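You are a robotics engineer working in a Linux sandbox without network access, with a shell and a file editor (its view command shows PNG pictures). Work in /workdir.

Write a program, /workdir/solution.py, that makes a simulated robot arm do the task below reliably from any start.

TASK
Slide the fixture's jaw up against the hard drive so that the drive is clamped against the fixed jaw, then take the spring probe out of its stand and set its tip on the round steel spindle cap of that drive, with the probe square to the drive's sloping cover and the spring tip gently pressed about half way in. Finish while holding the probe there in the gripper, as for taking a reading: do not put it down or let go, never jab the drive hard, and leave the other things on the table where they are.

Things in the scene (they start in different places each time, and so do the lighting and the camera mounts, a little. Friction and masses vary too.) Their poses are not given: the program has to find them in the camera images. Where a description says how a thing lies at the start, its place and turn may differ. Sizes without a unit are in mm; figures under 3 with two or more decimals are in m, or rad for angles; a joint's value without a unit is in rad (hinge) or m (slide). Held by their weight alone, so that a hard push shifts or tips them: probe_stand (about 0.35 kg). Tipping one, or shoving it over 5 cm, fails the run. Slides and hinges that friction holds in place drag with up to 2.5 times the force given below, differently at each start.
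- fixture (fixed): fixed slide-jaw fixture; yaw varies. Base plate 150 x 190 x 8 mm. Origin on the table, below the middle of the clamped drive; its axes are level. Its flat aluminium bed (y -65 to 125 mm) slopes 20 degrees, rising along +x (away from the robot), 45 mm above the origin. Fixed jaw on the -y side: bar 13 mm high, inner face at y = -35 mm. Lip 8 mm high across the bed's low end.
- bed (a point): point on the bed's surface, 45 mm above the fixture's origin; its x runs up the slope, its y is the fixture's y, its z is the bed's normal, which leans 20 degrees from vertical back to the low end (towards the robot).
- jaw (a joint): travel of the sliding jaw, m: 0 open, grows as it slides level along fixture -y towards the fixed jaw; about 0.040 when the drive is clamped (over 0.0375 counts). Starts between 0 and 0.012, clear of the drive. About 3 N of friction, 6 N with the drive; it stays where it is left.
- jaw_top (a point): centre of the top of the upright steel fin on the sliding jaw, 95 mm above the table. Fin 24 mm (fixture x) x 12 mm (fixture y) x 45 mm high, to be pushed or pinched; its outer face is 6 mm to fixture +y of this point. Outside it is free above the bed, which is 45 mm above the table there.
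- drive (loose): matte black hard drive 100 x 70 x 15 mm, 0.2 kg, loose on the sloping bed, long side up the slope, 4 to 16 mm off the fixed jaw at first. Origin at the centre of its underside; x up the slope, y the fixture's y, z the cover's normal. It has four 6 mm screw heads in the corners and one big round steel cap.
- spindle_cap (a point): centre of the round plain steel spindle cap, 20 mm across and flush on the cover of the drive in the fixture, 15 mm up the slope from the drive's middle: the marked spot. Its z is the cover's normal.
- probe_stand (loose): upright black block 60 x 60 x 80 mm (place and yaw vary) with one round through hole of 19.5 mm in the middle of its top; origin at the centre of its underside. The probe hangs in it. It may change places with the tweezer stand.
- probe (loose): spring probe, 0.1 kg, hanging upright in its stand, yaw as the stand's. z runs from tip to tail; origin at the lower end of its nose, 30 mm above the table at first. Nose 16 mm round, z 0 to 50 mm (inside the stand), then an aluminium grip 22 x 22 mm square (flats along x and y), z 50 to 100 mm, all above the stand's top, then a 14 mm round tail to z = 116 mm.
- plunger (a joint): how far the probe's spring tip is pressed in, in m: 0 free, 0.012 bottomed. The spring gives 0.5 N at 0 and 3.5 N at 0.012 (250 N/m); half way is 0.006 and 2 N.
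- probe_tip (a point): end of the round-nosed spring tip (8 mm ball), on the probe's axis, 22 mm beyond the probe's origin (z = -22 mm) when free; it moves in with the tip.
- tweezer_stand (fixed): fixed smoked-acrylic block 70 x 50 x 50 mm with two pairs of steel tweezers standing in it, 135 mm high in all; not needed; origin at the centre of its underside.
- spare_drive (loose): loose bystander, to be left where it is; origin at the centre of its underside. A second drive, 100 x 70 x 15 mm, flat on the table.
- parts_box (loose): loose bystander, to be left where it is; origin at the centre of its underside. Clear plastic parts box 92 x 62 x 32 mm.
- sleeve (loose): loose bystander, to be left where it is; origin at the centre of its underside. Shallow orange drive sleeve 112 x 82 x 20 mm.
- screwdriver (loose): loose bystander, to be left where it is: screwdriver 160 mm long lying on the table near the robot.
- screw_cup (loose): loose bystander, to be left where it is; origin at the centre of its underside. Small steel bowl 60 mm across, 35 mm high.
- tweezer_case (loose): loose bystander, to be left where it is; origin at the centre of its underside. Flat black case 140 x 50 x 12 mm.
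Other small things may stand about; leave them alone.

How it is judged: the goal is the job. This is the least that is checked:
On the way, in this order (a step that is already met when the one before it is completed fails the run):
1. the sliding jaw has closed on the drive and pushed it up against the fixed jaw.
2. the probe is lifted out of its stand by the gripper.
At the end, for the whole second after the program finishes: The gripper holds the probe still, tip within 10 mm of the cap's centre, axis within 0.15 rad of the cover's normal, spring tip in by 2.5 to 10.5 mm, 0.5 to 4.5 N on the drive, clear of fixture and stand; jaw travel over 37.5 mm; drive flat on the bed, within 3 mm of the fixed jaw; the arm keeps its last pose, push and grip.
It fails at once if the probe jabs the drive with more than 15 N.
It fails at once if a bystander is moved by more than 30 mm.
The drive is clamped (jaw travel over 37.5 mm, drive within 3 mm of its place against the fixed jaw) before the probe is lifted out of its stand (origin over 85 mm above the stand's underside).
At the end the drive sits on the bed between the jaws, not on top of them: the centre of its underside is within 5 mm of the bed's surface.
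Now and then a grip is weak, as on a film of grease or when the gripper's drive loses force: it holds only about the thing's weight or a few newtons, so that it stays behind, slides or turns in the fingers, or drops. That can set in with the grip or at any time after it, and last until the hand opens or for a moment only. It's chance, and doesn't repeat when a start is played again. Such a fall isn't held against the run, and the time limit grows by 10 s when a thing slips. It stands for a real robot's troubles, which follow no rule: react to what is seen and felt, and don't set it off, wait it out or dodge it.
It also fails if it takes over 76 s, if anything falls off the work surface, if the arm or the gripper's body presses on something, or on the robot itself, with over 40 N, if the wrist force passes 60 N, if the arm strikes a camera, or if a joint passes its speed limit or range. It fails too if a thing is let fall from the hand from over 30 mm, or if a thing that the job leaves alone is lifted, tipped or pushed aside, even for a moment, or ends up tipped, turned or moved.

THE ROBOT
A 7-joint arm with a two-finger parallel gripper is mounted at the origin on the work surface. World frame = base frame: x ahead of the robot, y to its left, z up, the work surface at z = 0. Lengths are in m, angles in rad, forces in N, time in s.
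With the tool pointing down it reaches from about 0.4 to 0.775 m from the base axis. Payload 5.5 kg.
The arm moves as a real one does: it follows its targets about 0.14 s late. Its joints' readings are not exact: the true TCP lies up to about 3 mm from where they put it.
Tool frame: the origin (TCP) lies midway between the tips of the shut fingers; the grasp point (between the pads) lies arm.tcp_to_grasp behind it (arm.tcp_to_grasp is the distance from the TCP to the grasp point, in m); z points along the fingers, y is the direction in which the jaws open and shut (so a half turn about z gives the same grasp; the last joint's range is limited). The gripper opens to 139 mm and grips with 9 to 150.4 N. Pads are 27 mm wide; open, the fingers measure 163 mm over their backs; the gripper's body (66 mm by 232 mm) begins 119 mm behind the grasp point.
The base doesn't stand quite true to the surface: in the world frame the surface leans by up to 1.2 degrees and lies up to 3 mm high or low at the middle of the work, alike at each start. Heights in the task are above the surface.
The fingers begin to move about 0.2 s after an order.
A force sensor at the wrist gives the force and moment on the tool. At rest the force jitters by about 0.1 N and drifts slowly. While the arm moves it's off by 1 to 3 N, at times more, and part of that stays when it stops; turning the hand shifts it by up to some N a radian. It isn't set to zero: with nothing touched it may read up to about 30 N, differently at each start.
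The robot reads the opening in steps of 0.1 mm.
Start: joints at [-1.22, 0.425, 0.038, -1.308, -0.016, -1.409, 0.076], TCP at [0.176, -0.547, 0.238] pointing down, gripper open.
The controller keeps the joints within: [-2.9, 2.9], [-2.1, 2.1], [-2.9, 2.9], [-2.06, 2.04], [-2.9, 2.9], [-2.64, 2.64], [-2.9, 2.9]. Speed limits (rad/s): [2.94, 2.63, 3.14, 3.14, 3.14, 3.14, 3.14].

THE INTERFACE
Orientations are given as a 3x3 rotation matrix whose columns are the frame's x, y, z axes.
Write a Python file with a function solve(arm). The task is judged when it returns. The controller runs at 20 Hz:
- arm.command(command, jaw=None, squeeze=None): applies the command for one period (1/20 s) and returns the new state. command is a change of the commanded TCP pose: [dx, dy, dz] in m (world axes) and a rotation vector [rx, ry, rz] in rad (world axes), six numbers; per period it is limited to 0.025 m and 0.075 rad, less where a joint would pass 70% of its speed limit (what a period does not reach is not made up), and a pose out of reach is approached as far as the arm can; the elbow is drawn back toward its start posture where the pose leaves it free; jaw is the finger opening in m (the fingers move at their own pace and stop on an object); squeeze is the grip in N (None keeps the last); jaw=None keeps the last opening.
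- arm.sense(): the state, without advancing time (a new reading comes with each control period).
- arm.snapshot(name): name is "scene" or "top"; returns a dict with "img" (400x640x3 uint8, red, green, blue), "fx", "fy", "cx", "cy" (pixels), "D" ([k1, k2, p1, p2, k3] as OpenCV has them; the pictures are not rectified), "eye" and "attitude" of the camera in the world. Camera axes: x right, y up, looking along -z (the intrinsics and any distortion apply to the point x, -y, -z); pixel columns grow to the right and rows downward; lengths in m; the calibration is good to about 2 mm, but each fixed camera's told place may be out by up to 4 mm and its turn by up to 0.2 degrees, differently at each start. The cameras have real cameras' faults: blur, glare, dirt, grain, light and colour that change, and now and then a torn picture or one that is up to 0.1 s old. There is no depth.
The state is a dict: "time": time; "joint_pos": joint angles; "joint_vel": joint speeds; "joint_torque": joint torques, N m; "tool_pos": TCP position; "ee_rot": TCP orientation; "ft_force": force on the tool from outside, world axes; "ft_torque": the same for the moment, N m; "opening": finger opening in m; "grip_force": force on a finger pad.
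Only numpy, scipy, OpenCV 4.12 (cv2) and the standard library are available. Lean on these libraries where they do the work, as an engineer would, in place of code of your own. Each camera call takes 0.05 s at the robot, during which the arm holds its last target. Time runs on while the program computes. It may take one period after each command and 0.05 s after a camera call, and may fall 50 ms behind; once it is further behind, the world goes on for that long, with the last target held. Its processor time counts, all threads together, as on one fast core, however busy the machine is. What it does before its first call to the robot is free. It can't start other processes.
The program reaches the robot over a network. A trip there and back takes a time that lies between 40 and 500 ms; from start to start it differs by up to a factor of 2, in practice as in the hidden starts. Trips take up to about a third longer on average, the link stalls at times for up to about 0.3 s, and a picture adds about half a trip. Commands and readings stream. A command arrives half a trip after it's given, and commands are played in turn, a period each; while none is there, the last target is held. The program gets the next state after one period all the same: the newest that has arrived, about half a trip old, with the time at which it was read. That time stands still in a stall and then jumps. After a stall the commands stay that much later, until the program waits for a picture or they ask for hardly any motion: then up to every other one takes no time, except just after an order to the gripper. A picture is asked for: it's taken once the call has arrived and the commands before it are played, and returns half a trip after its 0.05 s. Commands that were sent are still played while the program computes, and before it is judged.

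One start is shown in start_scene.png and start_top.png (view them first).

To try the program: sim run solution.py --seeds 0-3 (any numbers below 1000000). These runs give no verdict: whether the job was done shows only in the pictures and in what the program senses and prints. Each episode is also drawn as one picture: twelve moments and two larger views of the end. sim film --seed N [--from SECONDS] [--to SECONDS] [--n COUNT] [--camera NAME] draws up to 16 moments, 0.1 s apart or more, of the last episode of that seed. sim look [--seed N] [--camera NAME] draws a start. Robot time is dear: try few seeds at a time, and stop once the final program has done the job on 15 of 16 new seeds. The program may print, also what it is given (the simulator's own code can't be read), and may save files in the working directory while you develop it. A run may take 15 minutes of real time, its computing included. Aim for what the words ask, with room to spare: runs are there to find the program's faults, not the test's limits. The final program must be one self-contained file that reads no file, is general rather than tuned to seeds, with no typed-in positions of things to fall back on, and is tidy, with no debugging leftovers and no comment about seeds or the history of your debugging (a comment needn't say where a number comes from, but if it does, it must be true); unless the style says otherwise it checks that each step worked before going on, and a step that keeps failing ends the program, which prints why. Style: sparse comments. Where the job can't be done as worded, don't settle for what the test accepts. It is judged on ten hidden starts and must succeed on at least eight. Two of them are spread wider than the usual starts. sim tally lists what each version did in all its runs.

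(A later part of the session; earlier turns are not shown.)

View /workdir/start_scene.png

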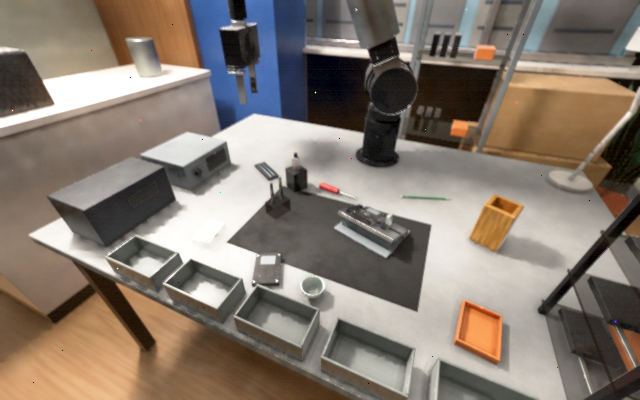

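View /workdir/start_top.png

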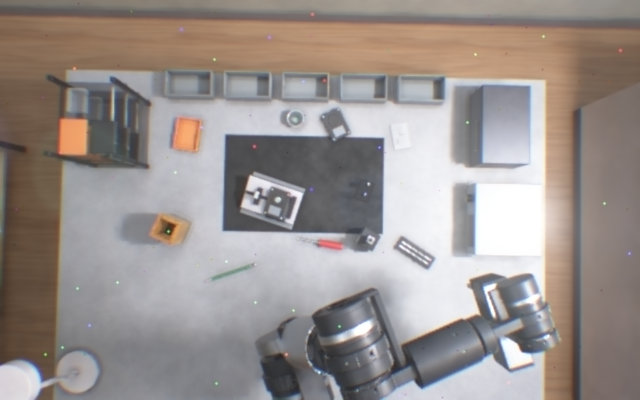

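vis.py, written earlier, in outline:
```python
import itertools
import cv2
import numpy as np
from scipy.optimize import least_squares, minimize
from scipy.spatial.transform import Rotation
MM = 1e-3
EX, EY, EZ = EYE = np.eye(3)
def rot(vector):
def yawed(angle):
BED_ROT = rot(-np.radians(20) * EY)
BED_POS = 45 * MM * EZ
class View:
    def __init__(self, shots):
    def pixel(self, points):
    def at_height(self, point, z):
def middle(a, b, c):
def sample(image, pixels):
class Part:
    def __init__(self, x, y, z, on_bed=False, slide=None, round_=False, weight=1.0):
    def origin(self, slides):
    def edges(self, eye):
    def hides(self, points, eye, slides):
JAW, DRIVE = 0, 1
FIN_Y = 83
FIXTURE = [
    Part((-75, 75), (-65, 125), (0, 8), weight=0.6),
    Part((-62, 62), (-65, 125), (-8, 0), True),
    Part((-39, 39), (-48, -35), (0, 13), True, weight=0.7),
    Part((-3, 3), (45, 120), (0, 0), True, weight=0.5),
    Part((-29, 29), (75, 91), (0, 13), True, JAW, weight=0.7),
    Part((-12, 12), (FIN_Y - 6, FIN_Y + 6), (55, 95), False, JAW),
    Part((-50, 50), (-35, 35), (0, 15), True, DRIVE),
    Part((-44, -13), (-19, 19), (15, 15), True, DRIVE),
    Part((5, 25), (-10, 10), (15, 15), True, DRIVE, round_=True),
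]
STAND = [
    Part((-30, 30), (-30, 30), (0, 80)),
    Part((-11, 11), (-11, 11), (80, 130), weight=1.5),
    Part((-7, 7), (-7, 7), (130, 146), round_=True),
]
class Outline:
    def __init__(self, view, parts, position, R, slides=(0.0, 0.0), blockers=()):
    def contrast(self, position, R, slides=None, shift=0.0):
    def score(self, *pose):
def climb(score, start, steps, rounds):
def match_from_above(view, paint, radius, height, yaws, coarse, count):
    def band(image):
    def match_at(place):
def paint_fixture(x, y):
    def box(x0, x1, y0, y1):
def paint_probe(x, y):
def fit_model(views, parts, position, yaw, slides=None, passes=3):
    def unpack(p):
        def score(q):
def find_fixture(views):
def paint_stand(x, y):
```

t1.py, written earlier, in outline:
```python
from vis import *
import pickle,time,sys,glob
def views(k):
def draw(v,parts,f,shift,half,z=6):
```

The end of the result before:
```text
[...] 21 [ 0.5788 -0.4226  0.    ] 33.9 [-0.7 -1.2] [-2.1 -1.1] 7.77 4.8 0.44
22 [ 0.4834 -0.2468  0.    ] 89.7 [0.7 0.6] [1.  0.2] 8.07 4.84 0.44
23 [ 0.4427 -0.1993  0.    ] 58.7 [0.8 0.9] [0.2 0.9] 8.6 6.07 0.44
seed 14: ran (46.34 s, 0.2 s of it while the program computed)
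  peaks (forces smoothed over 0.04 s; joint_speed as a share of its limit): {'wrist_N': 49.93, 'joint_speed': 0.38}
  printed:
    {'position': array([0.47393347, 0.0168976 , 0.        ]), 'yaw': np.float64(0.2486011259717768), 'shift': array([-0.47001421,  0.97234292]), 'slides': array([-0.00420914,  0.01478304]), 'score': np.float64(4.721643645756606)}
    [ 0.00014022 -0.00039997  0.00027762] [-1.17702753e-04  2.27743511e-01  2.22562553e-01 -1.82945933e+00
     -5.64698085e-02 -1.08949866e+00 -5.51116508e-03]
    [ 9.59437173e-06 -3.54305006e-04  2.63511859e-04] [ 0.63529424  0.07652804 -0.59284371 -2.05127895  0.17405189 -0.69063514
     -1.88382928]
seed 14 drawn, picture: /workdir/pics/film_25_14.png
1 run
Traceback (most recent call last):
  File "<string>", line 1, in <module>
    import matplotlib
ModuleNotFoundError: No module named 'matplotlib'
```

```bash
cd /workdir; cat > a1.py <<'E'
from vis import *
import pickle
np.set_printoptions(precision=2,suppress=True,linewidth=200,floatmode='fixed')
log,shots,f=pickle.load(open('e1.pkl','rb'));F=yawed(f['yaw']);o=f['position']
f0=log[75]['ft_force'];t0=log[75]['ft_torque']
for i,s in enumerate(log):
    if i%(3 if s['tag'] in('slow','push','pinch') else 5)==0:
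        G=F@BED_ROT if s['tag']=='slow' else F
        print(i,s['tag'],'%.2f'%s['time'],(s['P']-o)@G*1e3,(s['tool_pos']-s['P'])@G*1e3,'F',(s['ft_force']-f0)@G,'%.1f %.1f'%(s['opening']*1e3,s['grip_force']),'%.3f'%s['joint_pos'][3])
E
python3 a1.py
```

View /workdir/pics/film_25_14.png

```text
0  2.22 [-427.36 -472.89  238.15] [-0.35 -0.42  0.07] F [-0.21  0.20  0.15] 138.7 0.0 -1.309
5  2.48 [-415.73 -459.13  235.75] [-11.98 -14.13   2.53] F [-0.35 -0.28  0.25] 138.7 0.0 -1.309
10  2.73 [-389.85 -428.49  230.41] [-31.44 -36.27   5.83] F [-0.63 -0.32 -0.13] 138.7 0.0 -1.339
15  2.97 [-352.69 -384.50  222.75] [-48.77 -56.97  10.25] F [-1.85  0.56  0.14] 138.7 0.0 -1.415
20  3.23 [-307.20 -330.66  213.36] [-59.69 -70.43  12.96] F [-0.97 -0.07  0.49] 138.7 0.0 -1.534
25  3.46 [-256.37 -270.48  202.88] [-70.50 -83.79  15.54] F [ 0.06 -0.42 -0.06] 138.7 0.0 -1.652
30  3.73 [-203.17 -207.50  191.91] [-72.18 -86.39  16.34] F [-0.36 -0.90 -0.29] 138.7 0.0 -1.777
35  3.98 [-150.55 -145.22  181.05] [-72.92 -87.53  16.51] F [-0.09  1.05  1.72] 138.7 0.0 -1.872
40  4.22 [-101.51  -87.16  170.94] [-70.51 -84.95  16.22] F [-0.10  0.03 -1.33] 138.7 0.0 -1.932
45  4.47 [-58.99 -36.83 162.17] [-61.91 -74.93  15.42] F [ 0.97  0.98 -0.24] 138.7 0.0 -1.955
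50  4.72 [-25.98   2.24 155.36] [-49.45 -57.96  11.79] F [0.60 0.62 0.34] 138.7 0.0 -1.947
55  4.96 [ -5.45  26.55 151.12] [-35.49 -40.90   8.65] F [-0.28  0.81 -0.79] 138.7 0.0 -1.919
60  5.22 [ -0.00  33.00 150.00] [-13.14 -13.96   3.78] F [0.44 0.49 0.44] 138.7 0.0 -1.881
65  5.47 [ -0.00  33.00 150.00] [-1.37 -1.29  0.44] F [ 0.07  0.48 -0.23] 138.7 0.0 -1.856
70  5.72 [ -0.00  33.00 150.00] [ 0.21 -1.17  0.73] F [ 0.11  0.13 -0.17] 138.7 0.0 -1.845
75  5.97 [ -0.00  33.00 150.00] [ 0.20 -0.62  0.37] F [0.00 0.00 0.00] 138.7 0.0 -1.836
80  6.21 [ -0.00  33.00 149.65] [ 0.02 -0.41  0.63] F [0.07 0.05 0.02] 138.7 0.0 -1.828
85  6.47 [ -0.00  33.00 139.06] [-0.04 -0.36 11.17] F [0.18 0.09 0.21] 138.7 0.0 -1.821
90  6.72 [ -0.00  33.00 119.36] [ 0.72 -0.46 25.64] F [0.10 0.56 0.55] 138.7 0.0 -1.822
95  6.97 [-0.00 33.00 98.15] [ 0.02 -0.33 29.89] F [-0.13  0.93  0.21] 138.7 0.0 -1.841
100  7.21 [-0.00 33.00 83.01] [-0.16 -0.29 24.39] F [0.23 0.19 0.09] 138.7 0.0 -1.864
105  7.47 [-0.00 33.00 80.00] [-0.28 -0.28  8.46] F [-0.00  0.26 -0.21] 138.7 0.0 -1.883
110  7.69 [-0.00 33.00 80.00] [-0.34 -0.30  0.82] F [ 0.29  0.28 -0.48] 138.7 0.0 -1.888
115  7.97 [-0.00 33.00 80.00] [-0.33 -0.35  0.42] F [0.11 0.29 0.05] 138.7 0.0 -1.885
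120  8.22 [-0.00 33.00 80.00] [ 0.06 -0.36  0.27] F [ 0.21  0.38 -0.08] 138.7 0.0 -1.880
126 push 8.88 [-0.00 33.00 80.00] [ 0.04 -0.28  0.22] F [-0.12  0.38  0.20] 138.7 0.0 -1.873
129 push 9.03 [-0.00 33.00 80.00] [ 0.01 -0.38  0.31] F [-0.11  0.50  0.22] 138.7 0.0 -1.872
132 push 9.18 [-0.00 33.00 80.00] [ 0.01 -0.51  0.38] F [0.03 0.29 0.26] 138.7 0.0 -1.871
135 push 9.32 [-0.00 33.00 80.00] [-0.08 -0.33  0.23] F [-0.14  0.40  0.12] 131.6 0.0 -1.869
138 push 9.48 [-0.00 33.00 80.00] [-0.07 -0.32  0.24] F [-0.09  0.34  0.24] 123.3 0.0 -1.868
141 push 9.62 [-0.00 33.00 80.00] [-0.06 -0.33  0.26] F [-0.21  0.31  0.30] 114.8 0.0 -1.866
144 push 9.77 [-0.00 33.00 80.00] [-0.07 -0.34  0.26] F [-0.20  0.31  0.19] 106.4 0.0 -1.865
147 push 9.93 [-0.00 33.00 80.00] [-0.08  0.71  0.18] F [-0.91  7.33  2.94] 96.4 3.2 -1.863
150 push 10.08 [-0.00 33.00 80.00] [-0.05  1.15  0.21] F [-1.13  6.87  3.79] 87.4 3.2 -1.862
153 push 10.23 [-0.00 33.00 80.00] [-0.05  1.11  0.26] F [-1.54  6.89  5.18] 78.4 3.2 -1.860
156 push 10.38 [-0.00 33.00 80.00] [-0.06  1.10  0.30] F [-1.72  7.09  6.27] 70.0 3.3 -1.859
159 push 10.53 [-0.00 33.00 80.00] [-0.07  1.07  0.33] F [-1.90  6.81  6.87] 60.5 3.2 -1.858
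162 push 10.68 [-0.00 33.00 80.00] [-0.07  1.16  0.34] F [-2.20  7.07  7.37] 51.5 3.4 -1.856
165 push 10.83 [-0.00 33.00 80.00] [-0.06  1.16  0.34] F [-1.95  6.96  6.53] 42.5 3.4 -1.855
168 push 10.97 [-0.00 33.00 80.00] [-0.06  1.15  0.35] F [-1.80  7.40  7.25] 33.9 3.5 -1.854
171 push 11.11 [-0.00 33.00 80.00] [-0.06  3.80  0.28] F [-4.91 25.58 19.89] 26.3 13.3 -1.853
174 push 11.26 [-0.00 33.00 80.00] [-0.05  7.59  0.24] F [-6.72 36.79 25.40] 18.5 18.1 -1.852
177 push 11.43 [-0.00 33.00 80.00] [-0.05  7.99  0.24] F [-6.50 35.87 24.89] 17.7 18.0 -1.851
180 push 11.58 [-0.00 33.00 80.00] [-0.05  7.97  0.24] F [-6.54 35.97 25.05] 17.7 18.0 -1.850
183 push 11.73 [-0.00 33.00 80.00] [-0.04  7.97  0.24] F [-6.56 35.86 25.00] 17.7 18.0 -1.850
186 push 11.86 [-0.00 33.00 80.00] [-0.04  7.97  0.24] F [-6.56 35.92 24.95] 17.7 18.0 -1.849
189 push 12.03 [-0.00 33.00 80.00] [-0.04  7.98  0.24] F [-6.56 35.89 24.95] 17.7 18.0 -1.848
192 push 12.18 [-0.00 33.00 80.00] [-0.04  7.98  0.24] F [-6.55 35.95 24.95] 17.7 18.0 -1.848
195 push 12.32 [-0.00 33.00 80.00] [-0.05  7.99  0.23] F [-6.49 35.90 25.03] 17.7 18.0 -1.847
200 open 12.96 [-0.00 33.00 80.00] [-0.04  8.01  0.24] F [-6.45 35.94 24.93] 17.7 18.0 -1.845
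205 open 13.19 [-0.00 33.00 80.00] [-0.05  7.65  0.24] F [-3.22 20.34 13.08] 18.7 8.7 -1.845
210 open 13.47 [-0.00 33.00 80.00] [-0.62  0.13  0.14] F [-0.12  0.23 -0.00] 59.4 0.0 -1.845
215 open 13.72 [-0.00 33.00 80.00] [-0.29 -1.02  0.30] F [-0.21 -0.06  0.05] 60.1 0.0 -1.844
220 open 13.97 [-0.00 33.34 80.00] [-0.16 -1.02  0.27] F [-0.06  0.26  0.03] 60.1 0.0 -1.843
225 open 14.22 [-0.00 34.56 80.00] [ 0.20 -1.56  0.14] F [0.60 0.73 0.05] 60.1 0.0 -1.843
230 open 14.47 [ 0.00 36.36 80.00] [ 0.24 -1.92 -0.56] F [-0.17  0.74  0.16] 60.1 0.0 -1.851
235 open 14.72 [-0.00 38.42 80.00] [ 0.31 -2.43 -0.41] F [-0.49 -0.05 -0.21] 60.1 0.0 -1.864
240 open 14.97 [-0.00 40.41 80.00] [ 0.32 -2.41 -0.36] F [-0.63  0.57  0.14] 60.1 0.0 -1.880
245 open 15.22 [-0.00 42.01 80.00] [ 0.33 -2.08 -0.32] F [-0.27  1.28  1.06] 60.1 0.0 -1.893
250 open 15.47 [ 0.00 42.91 80.00] [ 0.35 -1.25 -0.28] F [-0.35 -0.09  0.23] 60.1 0.0 -1.903
255 open 15.70 [-0.00 43.00 80.00] [ 0.34 -0.31 -0.27] F [-0.29  0.49 -0.04] 60.1 0.0 -1.906
260 open 15.97 [-0.00 43.00 80.00] [-0.16 -0.60  0.24] F [-0.30  0.75 -0.13] 60.1 0.0 -1.905
265 open 16.23 [-0.00 43.00 80.00] [ 0.38 -0.31  0.43] F [ 0.02  0.58 -0.05] 60.1 0.0 -1.899
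270 pinch 16.48 [-0.00 43.00 80.00] [ 0.24 -0.31  0.24] F [-0.07  0.32 -0.14] 60.1 0.0 -1.894
273 pinch 16.62 [-0.00 43.00 80.00] [ 0.10 -0.34  0.27] F [-0.06  0.40  0.12] 60.1 0.0 -1.891
276 pinch 16.77 [-0.00 43.00 80.00] [ 0.02 -0.35  0.27] F [0.03 0.38 0.03] 60.1 0.0 -1.889
279 pinch 16.92 [-0.00 43.00 80.00] [-0.03 -0.34  0.26] F [0.03 0.22 0.00] 35.2 0.0 -1.886
282 pinch 17.06 [-0.00 43.00 80.00] [ 2.88 -0.29  0.67] F [10.38 -0.11 -5.08] 23.9 9.1 -1.882
285 pinch 17.22 [-0.00 43.00 80.00] [ 2.87 -0.30  0.68] F [10.27 -0.32 -6.85] 23.9 9.0 -1.879
288 pinch 17.37 [-0.00 43.00 80.00] [ 2.88 -0.30  0.68] F [10.32 -0.37 -6.86] 23.9 9.0 -1.877
291 pinch 17.52 [-0.00 43.00 80.00] [ 2.88 -0.31  0.68] F [10.28 -0.43 -6.88] 23.9 9.0 -1.875
294 pinch 17.68 [-0.00 43.00 80.00] [ 2.88 -0.32  0.68] F [10.37 -0.50 -6.94] 23.9 9.0 -1.873
297 pinch 17.82 [-0.00 43.00 80.00] [ 2.88 -0.32  0.68] F [10.22 -0.39 -6.97] 23.9 9.0 -1.871
300 pinch 17.97 [-0.00 43.00 80.00] [ 2.88 -0.32  0.68] F [10.30 -0.51 -6.94] 23.9 9.0 -1.869
303 pinch 18.12 [-0.00 43.00 80.00] [ 2.88 -0.33  0.68] F [10.32 -0.51 -6.98] 23.9 9.0 -1.868
306 pinch 18.27 [-0.00 43.00 80.00] [ 2.89 -0.33  0.68] F [10.26 -0.51 -6.90] 23.9 9.0 -1.866
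310 open2 18.82 [-0.00 43.00 80.00] [ 2.88 -0.34  0.67] F [10.26 -0.70 -6.56] 23.9 9.0 -1.862
315 open2 19.08 [-0.00 43.00 80.00] [ 2.88 -0.35  0.68] F [10.68 -0.63 -8.61] 23.9 9.0 -1.861
320 open2 19.33 [-0.00 43.00 80.00] [-0.16 -0.39  0.27] F [0.01 0.39 0.03] 57.7 0.0 -1.861
325 open2 19.57 [-0.00 43.00 80.00] [-0.10 -0.33  0.21] F [0.05 0.50 0.05] 59.9 0.0 -1.859
330 open2 19.83 [-0.00 43.00 81.20] [-0.10 -0.34 -0.95] F [0.03 0.51 0.07] 60.1 0.0 -1.857
335 open2 20.09 [-0.00 43.00 91.39] [ -0.18  -0.34 -10.93] F [ 0.01  0.66 -0.01] 60.1 0.0 -1.856
340 open2 20.31 [ -0.00  43.00 103.62] [ -0.87  -0.34 -18.98] F [ 0.05  0.54 -0.86] 60.1 0.0 -1.848
345 open2 20.59 [ -0.00  43.00 108.00] [ 0.57 -0.37 -9.31] F [0.45 0.31 0.82] 60.1 0.0 -1.831
350 open2 20.83 [ -0.00  43.00 108.00] [-0.53 -0.36 -5.40] F [-0.09  0.53 -0.12] 60.1 0.0 -1.825
355 open2 21.09 [ -0.00  43.00 108.00] [ 0.20 -0.35  0.37] F [0.16 0.37 0.09] 60.1 0.0 -1.817
360 open2 21.34 [ -0.00  43.00 108.00] [ 0.18 -0.33  0.86] F [0.08 0.37 0.07] 9.8 0.0 -1.816
365 touch 21.58 [ -0.00  43.00 107.80] [ 0.03 -0.34  0.70] F [ 0.12  0.36 -0.16] 0.5 0.0 -1.815
370 touch 21.84 [ -0.00  43.00 106.80] [-0.06 -0.34  1.49] F [0.22 0.37 0.11] 0.5 0.0 -1.814
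375 touch 22.09 [ -0.00  43.00 105.80] [-0.24 -0.33  2.31] F [0.16 0.33 0.07] 0.5 0.0 -1.814
380 touch 22.32 [ -0.00  43.00 104.80] [-0.30 -0.32  2.53] F [0.18 0.20 0.17] 0.5 0.0 -1.814
385 touch 22.59 [ -0.00  43.00 103.80] [ 0.32 -0.36  2.57] F [ 0.09  0.31 -0.06] 0.5 0.0 -1.814
390 touch 22.82 [ -0.00  43.00 102.80] [ 0.02 -0.35  2.45] F [0.28 0.37 0.23] 0.5 0.0 -1.815
395 touch 23.08 [ -0.00  43.00 101.80] [-0.04 -0.35  2.36] F [0.01 0.54 0.18] 0.5 0.0 -1.816
400 touch 23.34 [ -0.00  43.00 100.80] [-0.06 -0.35  2.31] F [-0.06  0.25  0.16] 0.5 0.0 -1.817
405 touch 23.56 [-0.00 43.00 99.80] [-0.07 -0.35  2.44] F [0.40 0.42 0.10] 0.5 0.0 -1.818
410 touch 23.83 [-0.00 43.00 98.80] [-0.07 -0.35  2.34] F [-0.13  0.39  0.03] 0.5 0.0 -1.819
415 touch 24.09 [-0.00 43.00 97.80] [-0.07 -0.35  2.31] F [ 0.05  0.40 -0.13] 0.5 0.0 -1.820
420 touch 24.34 [-0.00 43.00 96.80] [-0.06 -0.35  2.31] F [-0.23  0.44  0.10] 0.5 0.0 -1.821
425 touch 24.59 [-0.00 43.00 95.80] [-0.07 -0.35  2.31] F [-0.08  0.32 -0.01] 0.5 0.0 -1.822
430 touch 24.81 [-0.00 43.00 94.80] [-0.07 -0.35  2.44] F [-0.09  0.34  0.01] 0.5 0.0 -1.823
435 touch 25.09 [-0.00 43.00 93.80] [-0.07 -0.35  2.31] F [ 0.08  0.59 -0.04] 0.5 0.0 -1.824
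440 touch 25.33 [-0.00 43.00 92.80] [-0.07 -0.35  2.35] F [-0.04  0.41 -0.02] 0.5 0.0 -1.825
445 touch 25.58 [-0.00 43.00 91.80] [-0.07 -0.35  2.34] F [-0.31  0.47 -0.16] 0.5 0.0 -1.826
450 touch 25.83 [-0.00 43.00 90.80] [-0.07 -0.35  2.35] F [-0.45  0.62 -0.02] 0.5 0.0 -1.827
455 touch 26.09 [-0.00 43.00 89.80] [-0.07 -0.35  2.31] F [-0.17  0.36 -0.14] 0.5 0.0 -1.828
460 touch 26.31 [-0.00 43.00 88.80] [-0.07 -0.35  2.44] F [0.06 0.39 0.01] 0.5 0.0 -1.829
465 touch 26.59 [-0.00 43.00 87.80] [-0.06 -0.35  2.31] F [0.16 0.40 0.34] 0.5 0.0 -1.830
470 touch 26.84 [-0.00 43.00 87.60] [ 0.03 -0.34  2.27] F [-4.85  3.16 22.99] 0.5 11.5 -1.830
475 touch 27.09 [-0.00 43.00 87.60] [ 0.11 -0.31  2.11] F [-9.38  5.66 43.54] 0.5 21.7 -1.830
480 touch 27.34 [-0.00 43.00 87.60] [ 0.11 -0.31  2.08] F [-9.67  6.02 47.05] 0.5 23.5 -1.830
485 touch 27.59 [-0.00 43.00 87.60] [ 0.10 -0.31  2.08] F [-9.35  6.09 48.04] 0.5 24.0 -1.830
490 tilt 27.83 [-0.00 43.00 95.41] [ 0.09 -0.31 -5.74] F [-9.26  6.12 48.66] 0.5 24.3 -1.830
495 tilt 28.09 [ -0.00  43.00 117.26] [ -0.21  -0.25 -26.94] F [ 0.31  0.26 -1.03] 0.5 0.0 -1.828
500 tilt 28.32 [ -0.00  43.00 135.45] [ -0.61  -0.06 -29.26] F [-0.33  1.17  0.69] 0.5 0.0 -1.807
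505 tilt 28.58 [ -0.80  41.80 138.43] [ 1.21  0.77 -8.64] F [-0.19 -0.10  0.25] 0.5 0.0 -1.777
510 tilt 28.84 [ -5.02  35.46 142.82] [ 4.96  6.93 -5.09] F [0.64 0.57 0.18] 0.5 0.0 -1.768
515 tilt 29.09 [-11.47  25.77 149.52] [ 7.86 11.76 -8.91] F [-0.26  0.75 -0.33] 0.5 0.0 -1.809
520 tilt 29.34 [-18.55  15.14 156.89] [ 9.53 13.92 -9.23] F [ 0.16  0.94 -0.20] 0.5 0.0 -1.885
525 tilt 29.59 [-24.67   5.93 163.26] [ 8.73 12.61 -7.93] F [-0.17  0.37  0.48] 0.5 0.0 -1.972
530 tilt 29.84 [-28.26   0.55 166.99] [ 5.75  7.19 -3.82] F [-0.09  0.02  0.15] 0.5 0.0 -2.035
535 tilt 30.09 [-28.62   0.00 167.37] [1.24 1.89 0.49] F [-0.46  0.76 -0.29] 0.5 0.0 -2.050
540 tilt 30.34 [-28.62   0.00 167.37] [0.17 1.11 1.31] F [-0.04  0.86  0.01] 0.5 0.0 -2.052
545 tilt 30.59 [-28.62   0.00 167.37] [-0.39 -0.26  0.19] F [0.13 0.20 0.16] 0.5 0.0 -2.052
550 tilt 30.83 [-28.62   0.00 167.37] [-0.61 -0.66 -0.03] F [0.15 0.46 0.08] 0.5 0.0 -2.052
555 tilt 31.09 [-28.62   0.00 167.37] [-0.30 -0.79  0.19] F [0.17 0.21 0.37] 0.5 0.0 -2.051
560 tilt 31.34 [-28.62   0.00 167.37] [-0.13 -0.45  0.25] F [0.18 0.26 0.13] 0.5 0.0 -2.051
565 tilt 31.59 [-28.62   0.00 167.37] [-0.09 -0.35  0.26] F [0.23 0.38 0.21] 0.5 0.0 -2.051
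570 tilt 31.84 [-28.62   0.00 167.37] [-0.08 -0.34  0.26] F [0.22 0.43 0.27] 0.5 0.0 -2.051
573 slow 32.36 [ 30.35  -0.00 166.81] [ 0.02 -0.35  0.53] F [0.25 0.43 0.09] 0.5 0.0 -2.051
576 slow 32.52 [ 30.35  -0.00 166.06] [ 0.02 -0.35  1.27] F [0.35 0.42 0.14] 0.5 0.0 -2.051
579 slow 32.66 [ 30.35  -0.00 165.31] [ 0.14 -0.33  1.87] F [0.21 0.45 0.21] 0.5 0.0 -2.051
582 slow 32.81 [ 30.35  -0.00 164.56] [ 0.06 -0.35  1.93] F [-0.01  0.25 -0.05] 0.5 0.0 -2.051
585 slow 32.97 [ 30.35  -0.00 163.81] [ 0.02 -0.35  1.92] F [ 0.28  0.26 -0.11] 0.5 0.0 -2.051
588 slow 33.12 [ 30.35  -0.00 163.06] [ 0.08 -0.35  2.00] F [ 0.16  0.18 -0.17] 0.5 0.0 -2.051
591 slow 33.26 [ 30.35  -0.00 162.31] [ 0.10 -0.36  2.06] F [ 0.14  0.43 -0.18] 0.5 0.0 -2.051
594 slow 33.42 [ 30.35  -0.00 161.56] [ 0.11 -0.36  2.02] F [-0.04  0.46 -0.05] 0.5 0.0 -2.051
597 slow 33.56 [ 30.35  -0.00 160.81] [ 0.13 -0.37  2.07] F [-0.11  0.42 -0.05] 0.5 0.0 -2.051
600 slow 33.71 [ 30.35  -0.00 160.06] [ 0.16 -0.37  2.08] F [0.00 0.50 0.18] 0.5 0.0 -2.051
603 slow 33.87 [ 30.35  -0.00 159.31] [ 0.18 -0.37  2.04] F [-0.27  0.19  0.02] 0.5 0.0 -2.051
606 slow 34.02 [ 30.35  -0.00 158.56] [ 0.19 -0.38  2.05] F [-0.01  0.26  0.27] 0.5 0.0 -2.051
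609 slow 34.14 [ 30.35  -0.00 157.81] [ 0.21 -0.37  2.18] F [-0.03  0.43  0.22] 0.5 0.0 -2.051
612 slow 34.32 [ 30.35  -0.00 157.06] [ 0.23 -0.38  2.06] F [-0.08  0.48  0.06] 0.5 0.0 -2.051
615 slow 34.46 [ 30.35  -0.00 156.31] [ 0.24 -0.38  2.10] F [0.36 0.51 0.13] 0.5 0.0 -2.051
618 slow 34.62 [ 30.35  -0.00 155.56] [ 0.21 -0.39  2.15] F [0.16 0.35 0.13] 0.5 0.0 -2.051
621 slow 34.77 [ 30.35  -0.00 154.81] [ 0.30 -0.37  2.34] F [0.26 0.14 0.06] 0.5 0.0 -2.051
624 slow 34.92 [ 30.35  -0.00 154.06] [ 0.29 -0.38  2.33] F [0.46 0.21 0.30] 0.5 0.0 -2.051
627 slow 35.06 [ 30.35  -0.00 153.31] [ 0.07 -0.36  2.29] F [0.21 0.41 0.04] 0.5 0.0 -2.052
630 slow 35.22 [ 30.35  -0.00 152.56] [ 0.05 -0.35  2.25] F [0.11 0.36 0.18] 0.5 0.0 -2.052
633 slow 35.37 [ 30.35  -0.00 152.06] [ 0.04 -0.35  2.00] F [-0.00  0.29  0.03] 0.5 0.0 -2.052
636 slow 35.52 [ 30.35  -0.00 152.06] [ 0.04 -0.35  1.25] F [0.08 0.27 0.23] 0.5 0.0 -2.052
639 slow 35.61 [ 30.35  -0.00 152.06] [ 0.03 -0.35  0.79] F [0.01 0.31 0.22] 0.5 0.0 -2.052
642 slow 35.82 [ 30.35  -0.00 152.06] [-0.05 -0.37  0.24] F [0.14 0.30 0.05] 0.5 0.0 -2.052
645 slow 35.97 [ 30.35  -0.00 152.06] [-0.01 -0.36  0.24] F [0.04 0.31 0.22] 0.5 0.0 -2.052
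648 slow 36.12 [ 30.35  -0.00 152.06] [-0.00 -0.35  0.24] F [0.09 0.33 0.20] 0.5 0.0 -2.052
651 slow 36.27 [ 30.35  -0.00 152.06] [-0.00 -0.35  0.24] F [0.10 0.26 0.08] 0.5 0.0 -2.052
654 slow 36.42 [ 30.35  -0.00 151.28] [-0.00 -0.35  1.02] F [0.12 0.28 0.14] 0.5 0.0 -2.052
657 slow 36.57 [ 30.35  -0.00 149.28] [-0.01 -0.35  3.02] F [0.10 0.43 0.16] 0.5 0.0 -2.052
660 slow 36.70 [ 30.35  -0.00 149.06] [ 0.28 -0.28  3.08] F [0.24 0.40 0.17] 0.5 0.0 -2.052
663 slow 36.87 [ 30.35  -0.00 149.06] [ 0.13 -0.41  1.21] F [ 0.02  0.67 -0.09] 0.5 0.0 -2.052
666 slow 37.02 [ 30.35  -0.00 149.06] [-0.23 -0.43  0.11] F [ 0.27  0.64 -0.01] 0.5 0.0 -2.052
669 slow 37.17 [ 30.35  -0.00 149.06] [-0.10 -0.36  0.10] F [0.17 0.39 0.08] 0.5 0.0 -2.052
672 slow 37.32 [ 30.35  -0.00 149.06] [-0.19 -0.34  0.07] F [0.21 0.26 0.05] 0.5 0.0 -2.052
675 slow 37.47 [ 30.35  -0.00 147.56] [-0.21 -0.34  1.57] F [0.14 0.34 0.09] 0.5 0.0 -2.052
678 slow 37.62 [ 30.35  -0.00 146.06] [-0.20 -0.30  3.06] F [0.12 0.22 0.03] 0.5 0.0 -2.052
681 slow 37.76 [ 30.35  -0.00 146.06] [ 0.55 -0.11  2.82] F [0.30 0.46 0.39] 0.5 0.0 -2.052
684 slow 37.90 [ 30.35  -0.00 146.06] [ 0.30 -0.15  1.11] F [ 0.57  0.02 -0.15] 0.5 0.0 -2.052
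687 slow 38.07 [ 30.35  -0.00 146.06] [-0.10 -0.17  0.17] F [ 0.31  0.47 -0.12] 0.5 0.0 -2.052
690 slow 38.22 [ 30.35  -0.00 146.06] [-0.04 -0.16  0.17] F [ 0.34  0.46 -0.04] 0.5 0.0 -2.052
693 slow 38.37 [ 30.35  -0.00 145.84] [-0.03 -0.16  0.40] F [ 0.29  0.49 -0.06] 0.5 0.0 -2.052
696 slow 38.51 [ 30.35  -0.00 143.84] [-0.02 -0.16  2.40] F [ 0.37  0.53 -0.06] 0.5 0.0 -2.052
699 slow 38.67 [ 30.35  -0.00 143.06] [ 0.17 -0.08  3.16] F [0.27 0.38 0.20] 0.5 0.0 -2.052
702 slow 38.79 [ 30.35  -0.00 143.06] [ 0.53 -0.11  2.36] F [ 0.19  0.34 -0.08] 0.5 0.0 -2.052
705 slow 38.96 [ 30.35  -0.00 143.06] [-0.13 -0.41  0.38] F [-0.20  0.25 -0.16] 0.5 0.0 -2.052
708 slow 39.12 [ 30.35  -0.00 143.06] [-0.12 -0.41  0.14] F [-0.03  0.06  0.03] 0.5 0.0 -2.052
711 slow 39.27 [ 30.35  -0.00 143.06] [-0.09 -0.39  0.14] F [0.01 0.15 0.11] 0.5 0.0 -2.052
714 slow 39.41 [ 30.35  -0.00 142.28] [-0.09 -0.40  0.92] F [-0.07  0.18  0.15] 0.5 0.0 -2.052
717 slow 39.57 [ 30.35  -0.00 140.28] [-0.09 -0.40  2.92] F [-0.05  0.12  0.16] 0.5 0.0 -2.052
720 slow 39.72 [ 30.35  -0.00 140.06] [ 0.44 -0.20  3.05] F [0.30 0.07 0.31] 0.5 0.0 -2.052
723 slow 39.87 [ 30.35  -0.00 140.06] [ 0.46 -0.27  1.49] F [ 0.29  0.17 -0.04] 0.5 0.0 -2.052
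726 slow 40.01 [ 30.35  -0.00 140.06] [-0.26 -0.42  0.21] F [ 0.01  0.46 -0.25] 0.5 0.0 -2.052
729 slow 40.16 [ 30.35  -0.00 140.06] [-0.18 -0.39  0.15] F [ 0.02  0.36 -0.01] 0.5 0.0 -2.052
732 slow 40.32 [ 30.35  -0.00 140.06] [-0.16 -0.38  0.15] F [-0.06  0.48  0.23] 0.5 0.0 -2.052
735 slow 40.46 [ 30.35  -0.00 141.56] [-0.16 -0.38 -1.35] F [0.09 0.39 0.06] 0.5 0.0 -2.052
738 slow 40.62 [ 30.35  -0.00 143.06] [-0.17 -0.41 -2.84] F [0.02 0.47 0.05] 0.5 0.0 -2.052
741 slow 40.77 [ 30.35  -0.00 143.06] [-0.26 -1.16 -2.26] F [ 0.55  0.00 -0.13] 0.5 0.0 -2.052
744 slow 40.92 [ 30.35  -0.00 143.06] [-0.41 -0.76 -0.42] F [0.41 0.59 0.24] 0.5 0.0 -2.051
747 slow 41.07 [ 30.35  -0.00 143.06] [ 0.08 -0.37  0.25] F [ 0.16  0.64 -0.12] 0.5 0.0 -2.051
750 slow 41.21 [ 30.35  -0.00 143.06] [ 0.06 -0.36  0.31] F [ 0.28  0.56 -0.05] 0.5 0.0 -2.050
753 slow 41.35 [ 30.35  -0.00 143.28] [ 0.08 -0.37  0.11] F [ 0.20  0.60 -0.16] 0.5 0.0 -2.050
756 slow 41.50 [ 30.35  -0.00 145.28] [ 0.10 -0.35 -1.87] F [ 0.23  0.64 -0.10] 0.5 0.0 -2.050
759 slow 41.67 [ 30.35  -0.00 146.06] [-0.05 -0.40 -2.57] F [ 0.25  0.41 -0.37] 0.5 0.0 -2.050
762 slow 41.81 [ 30.35  -0.00 146.06] [-0.39 -0.52 -1.53] F [ 0.04  0.42 -0.07] 0.5 0.0 -2.049
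765 slow 41.96 [ 30.35  -0.00 146.06] [ 0.17 -0.24  0.10] F [0.11 0.23 0.08] 0.5 0.0 -2.048
768 slow 42.11 [ 30.35  -0.00 146.06] [ 0.15 -0.22  0.34] F [-0.03  0.44 -0.13] 0.5 0.0 -2.048
771 slow 42.27 [ 30.35  -0.00 146.06] [ 0.12 -0.24  0.35] F [-0.08  0.39  0.01] 0.5 0.0 -2.048
774 slow 42.42 [ 30.35  -0.00 145.06] [ 0.11 -0.26  1.35] F [ 0.09  0.43 -0.01] 0.5 0.0 -2.048
777 slow 42.57 [ 30.35  -0.00 143.56] [ 0.11 -0.26  2.85] F [ 0.11  0.30 -0.05] 0.5 0.0 -2.048
780 slow 42.72 [ 30.35  -0.00 142.06] [-0.06 -0.08  4.13] F [0.10 0.21 0.23] 0.5 0.0 -2.048
783 slow 42.86 [ 30.35  -0.00 140.56] [-0.08  0.30  4.10] F [ 0.07 -0.09 -0.10] 0.5 0.0 -2.048
786 slow 43.02 [ 30.35  -0.00 139.06] [-0.04 -0.02  3.72] F [-0.18  0.03  0.21] 0.5 0.0 -2.048
789 slow 43.17 [ 30.35  -0.00 137.56] [ 0.15 -0.27  3.77] F [-0.10  0.35  0.18] 0.5 0.0 -2.048
792 slow 43.32 [ 30.35  -0.00 136.06] [ 0.31 -0.36  3.82] F [-0.01  0.30  0.08] 0.5 0.0 -2.048
795 slow 43.47 [ 30.35  -0.00 134.56] [ 0.42 -0.40  3.84] F [0.26 0.19 0.19] 0.5 0.0 -2.048
798 slow 43.62 [ 30.35  -0.00 133.06] [ 0.51 -0.42  3.85] F [0.30 0.32 0.29] 0.5 0.0 -2.048
801 slow 43.77 [ 30.35  -0.00 131.56] [ 0.27 -0.38  3.78] F [0.01 0.36 0.05] 0.5 0.0 -2.049
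804 slow 43.92 [ 30.35  -0.00 131.06] [ 0.13 -0.36  2.75] F [ 0.07  0.11 -0.30] 0.5 0.0 -2.049
807 slow 44.07 [ 30.35  -0.00 131.06] [ 0.07 -0.35  1.23] F [-0.08  0.18  0.04] 0.5 0.0 -2.049
810 slow 44.22 [ 30.35  -0.00 131.06] [-0.15 -0.43  0.28] F [-0.03  0.37 -0.09] 0.5 0.0 -2.049
813 slow 44.37 [ 30.35  -0.00 131.06] [-0.04 -0.39  0.23] F [0.14 0.47 0.09] 0.5 0.0 -2.049
816 slow 44.51 [ 30.35  -0.00 131.06] [-0.02 -0.37  0.23] F [0.09 0.41 0.18] 0.5 0.0 -2.049
819 slow 44.66 [ 30.35  -0.00 131.06] [-0.01 -0.37  0.23] F [ 0.16  0.50 -0.02] 0.5 0.0 -2.049
822 slow 44.68 [ 30.35  -0.00 131.06] [-0.02 -0.37  0.23] F [0.09 0.50 0.02] 0.5 0.0 -2.049
```

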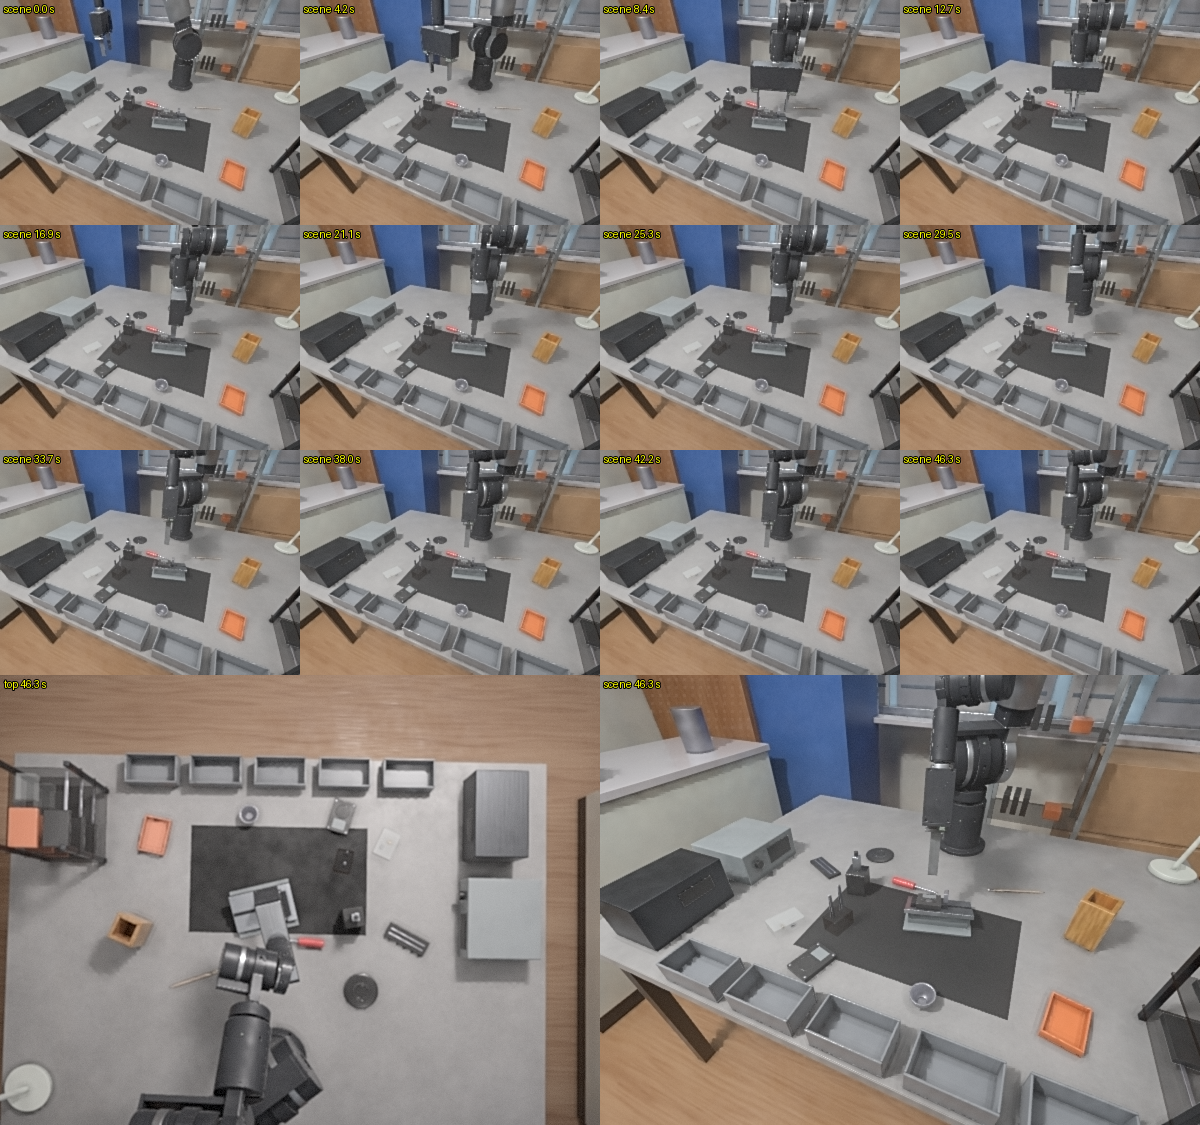

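```bash
cd /workdir; cat > k.py <<'E'
from vis import *
import pickle
np.set_printoptions(precision=4,suppress=True,linewidth=200)
log,shots,f=pickle.load(open('e1.pkl','rb'))
L=log[::4];Q=np.array([s['joint_pos'] for s in L]);P=np.array([s['tool_pos'] for s in L]);R=np.array([s['ee_rot'] for s in L])
def fk(Q,ax,off,Rt):
    Rr=np.tile(EYE,(len(Q),1,1));p=np.zeros((len(Q),3))
    for i in range(7):
        p=p+Rr@off[i];Rr=Rr@rot(Q[:,i:i+1]*ax[i])
    return p+Rr@off[7],Rr@Rt
best=[]
for sg in itertools.product((1,-1),repeat=7):
    ax=np.array([EZ,EY,EZ,EY,EZ,EY,EZ])*np.array(sg)[:,None]
    _,Rr=fk(Q,ax,np.zeros((8,3)),EYE);T=Rr.transpose(0,2,1)@R
    best.append((T.std(0).sum(),sg,ax,T[0]))
best.sort(key=lambda b:b[0]);print([b[:2] for b in best[:3]]);_,sg,ax,Rt=best[0];print(Rt)
r=least_squares(lambda o:np.r_[(fk(Q,ax,o.reshape(8,3),Rt)[0]-P).ravel(),o*1e-4],np.zeros(24));off=r.x.reshape(8,3);print(off,np.abs(r.fun).max())
lim=np.array([2.9,2.1,2.9,2.05,2.9,2.64,2.9])
for x,y,yaw in((.474,.017,14),(.45,0,0),(.43,0,0),(.41,0,0),(.45,0,25),(.45,0,-25),(.43,0,-25)):
  for d in (.085,.11):
    B=yawed(np.radians(yaw))@BED_ROT;p=np.array([x,y,0])+yawed(np.radians(yaw))@[.009,0,.06]+B[:,2]*d;Rg=B@yawed(np.pi/2)@np.diag([1,-1,-1])
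    def res(q):
        a,b=fk(q[None],ax,off,Rt);return np.r_[(a[0]-p)*1e3,Rotation.from_matrix(b[0]@Rg.T).as_rotvec()*300,.01*q[2]]
    r=least_squares(res,np.clip(Q[-1],-lim+.01,lim-.01),bounds=(-lim,lim));print(x,y,yaw,d,r.x.round(2),np.abs(r.fun).max().round(2))
E
python3 k.py
cat > t4.py <<'E'
from t1 import *
A=[]
for k in range(24):
    V=views(k);f,_=find_fixture(V);s,_=find_stand(V,f)
    for g,ref in((f,[0,.02,.05]),(s,[0,0,.08])):
        p=g['position']+yawed(g['yaw'])@ref;u=[V[0].pixel(p),V[1].pixel(p)+g['shift']]
        r=least_squares(lambda q:np.r_[V[0].pixel(q)-u[0],V[1].pixel(q)-u[1]],p);A.append(np.r_[p[:2],r.x[2]-p[2]])
A=np.array(A);M=np.c_[np.ones(len(A)),A[:,0]-.55,A[:,1]];c=np.linalg.lstsq(M,A[:,2])[0];sd=(M@c-A[:,2]).std()
print(c,sd,np.sqrt(np.diag(np.linalg.inv(M.T@M)))*sd,A[::2,2].mean(),A[1::2,2].mean(),(A[::2,2]-A[1::2,2]).std())
E
python3 t4.py
```

```text
[(np.float64(1.438649452711675e-15), (1, 1, 1, -1, 1, -1, 1)), (np.float64(0.8385727665685744), (1, -1, 1, 1, 1, 1, 1)), (np.float64(0.8754620142563458), (1, 1, 1, -1, -1, -1, 1))]
[[-1.  0. -0.]
 [-0. -1. -0.]
 [-0. -0.  1.]]
[[-0.     -0.      0.1618]
 [-0.      0.0496  0.1618]
 [ 0.      0.0496  0.2335]
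 [ 0.     -0.038   0.2335]
 [-0.     -0.038   0.1913]
 [ 0.     -0.0299  0.1913]
 [-0.     -0.0299  0.2238]
 [-0.      0.      0.2238]] 2.334999873379744e-05
0.474 0.017 14 0.085 [ 0.67  0.18 -0.67 -2.05  0.32 -0.63 -2.01] 0.01
0.474 0.017 14 0.11 [ 0.68  0.1  -0.64 -2.05  0.2  -0.68 -1.89] 0.01
0.45 0 0 0.085 [ 1.12  0.37 -1.12 -2.05  0.52 -0.63 -1.86] 0.01
0.45 0 0 0.11 [ 1.27  0.29 -1.18 -2.05  0.35 -0.66 -1.67] 0.01
0.43 0 0 0.085 [ 1.2   0.52 -1.33 -2.05  0.81 -0.73 -2.13] 0.01
0.43 0 0 0.11 [ 1.35  0.43 -1.38 -2.05  0.63 -0.72 -1.92] 0.01
0.41 0 0 0.085 [ 1.01  0.96 -1.67 -2.05  1.29 -1.21 -2.67] 1.06
0.41 0 0 0.11 [ 1.27  0.67 -1.57 -2.05  0.98 -0.92 -2.31] 0.02
0.45 0 25 0.085 [ 0.48  0.15 -0.63 -2.05  0.43 -0.71 -2.43] 0.01
0.45 0 25 0.11 [ 0.43  0.06 -0.56 -2.05  0.31 -0.76 -2.33] 0.01
0.45 0 -25 0.085 [ 1.26  0.41 -1.04 -2.05  0.2  -0.62 -0.97] 0.01
0.45 0 -25 0.11 [ 1.35  0.3  -1.05 -2.05  0.02 -0.69 -0.79] 0.01
0.43 0 -25 0.085 [ 1.37  0.52 -1.22 -2.05  0.44 -0.66 -1.18] 0.01
0.43 0 -25 0.11 [ 1.49  0.43 -1.24 -2.05  0.26 -0.7  -0.98] 0.01
[-0.00342547  0.00739876 -0.01054703] 0.00505469360806944 [0.0007755  0.01018445 0.00362432] -0.004494665522747018 -0.0011082730650933126 0.0037994992917553226
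```

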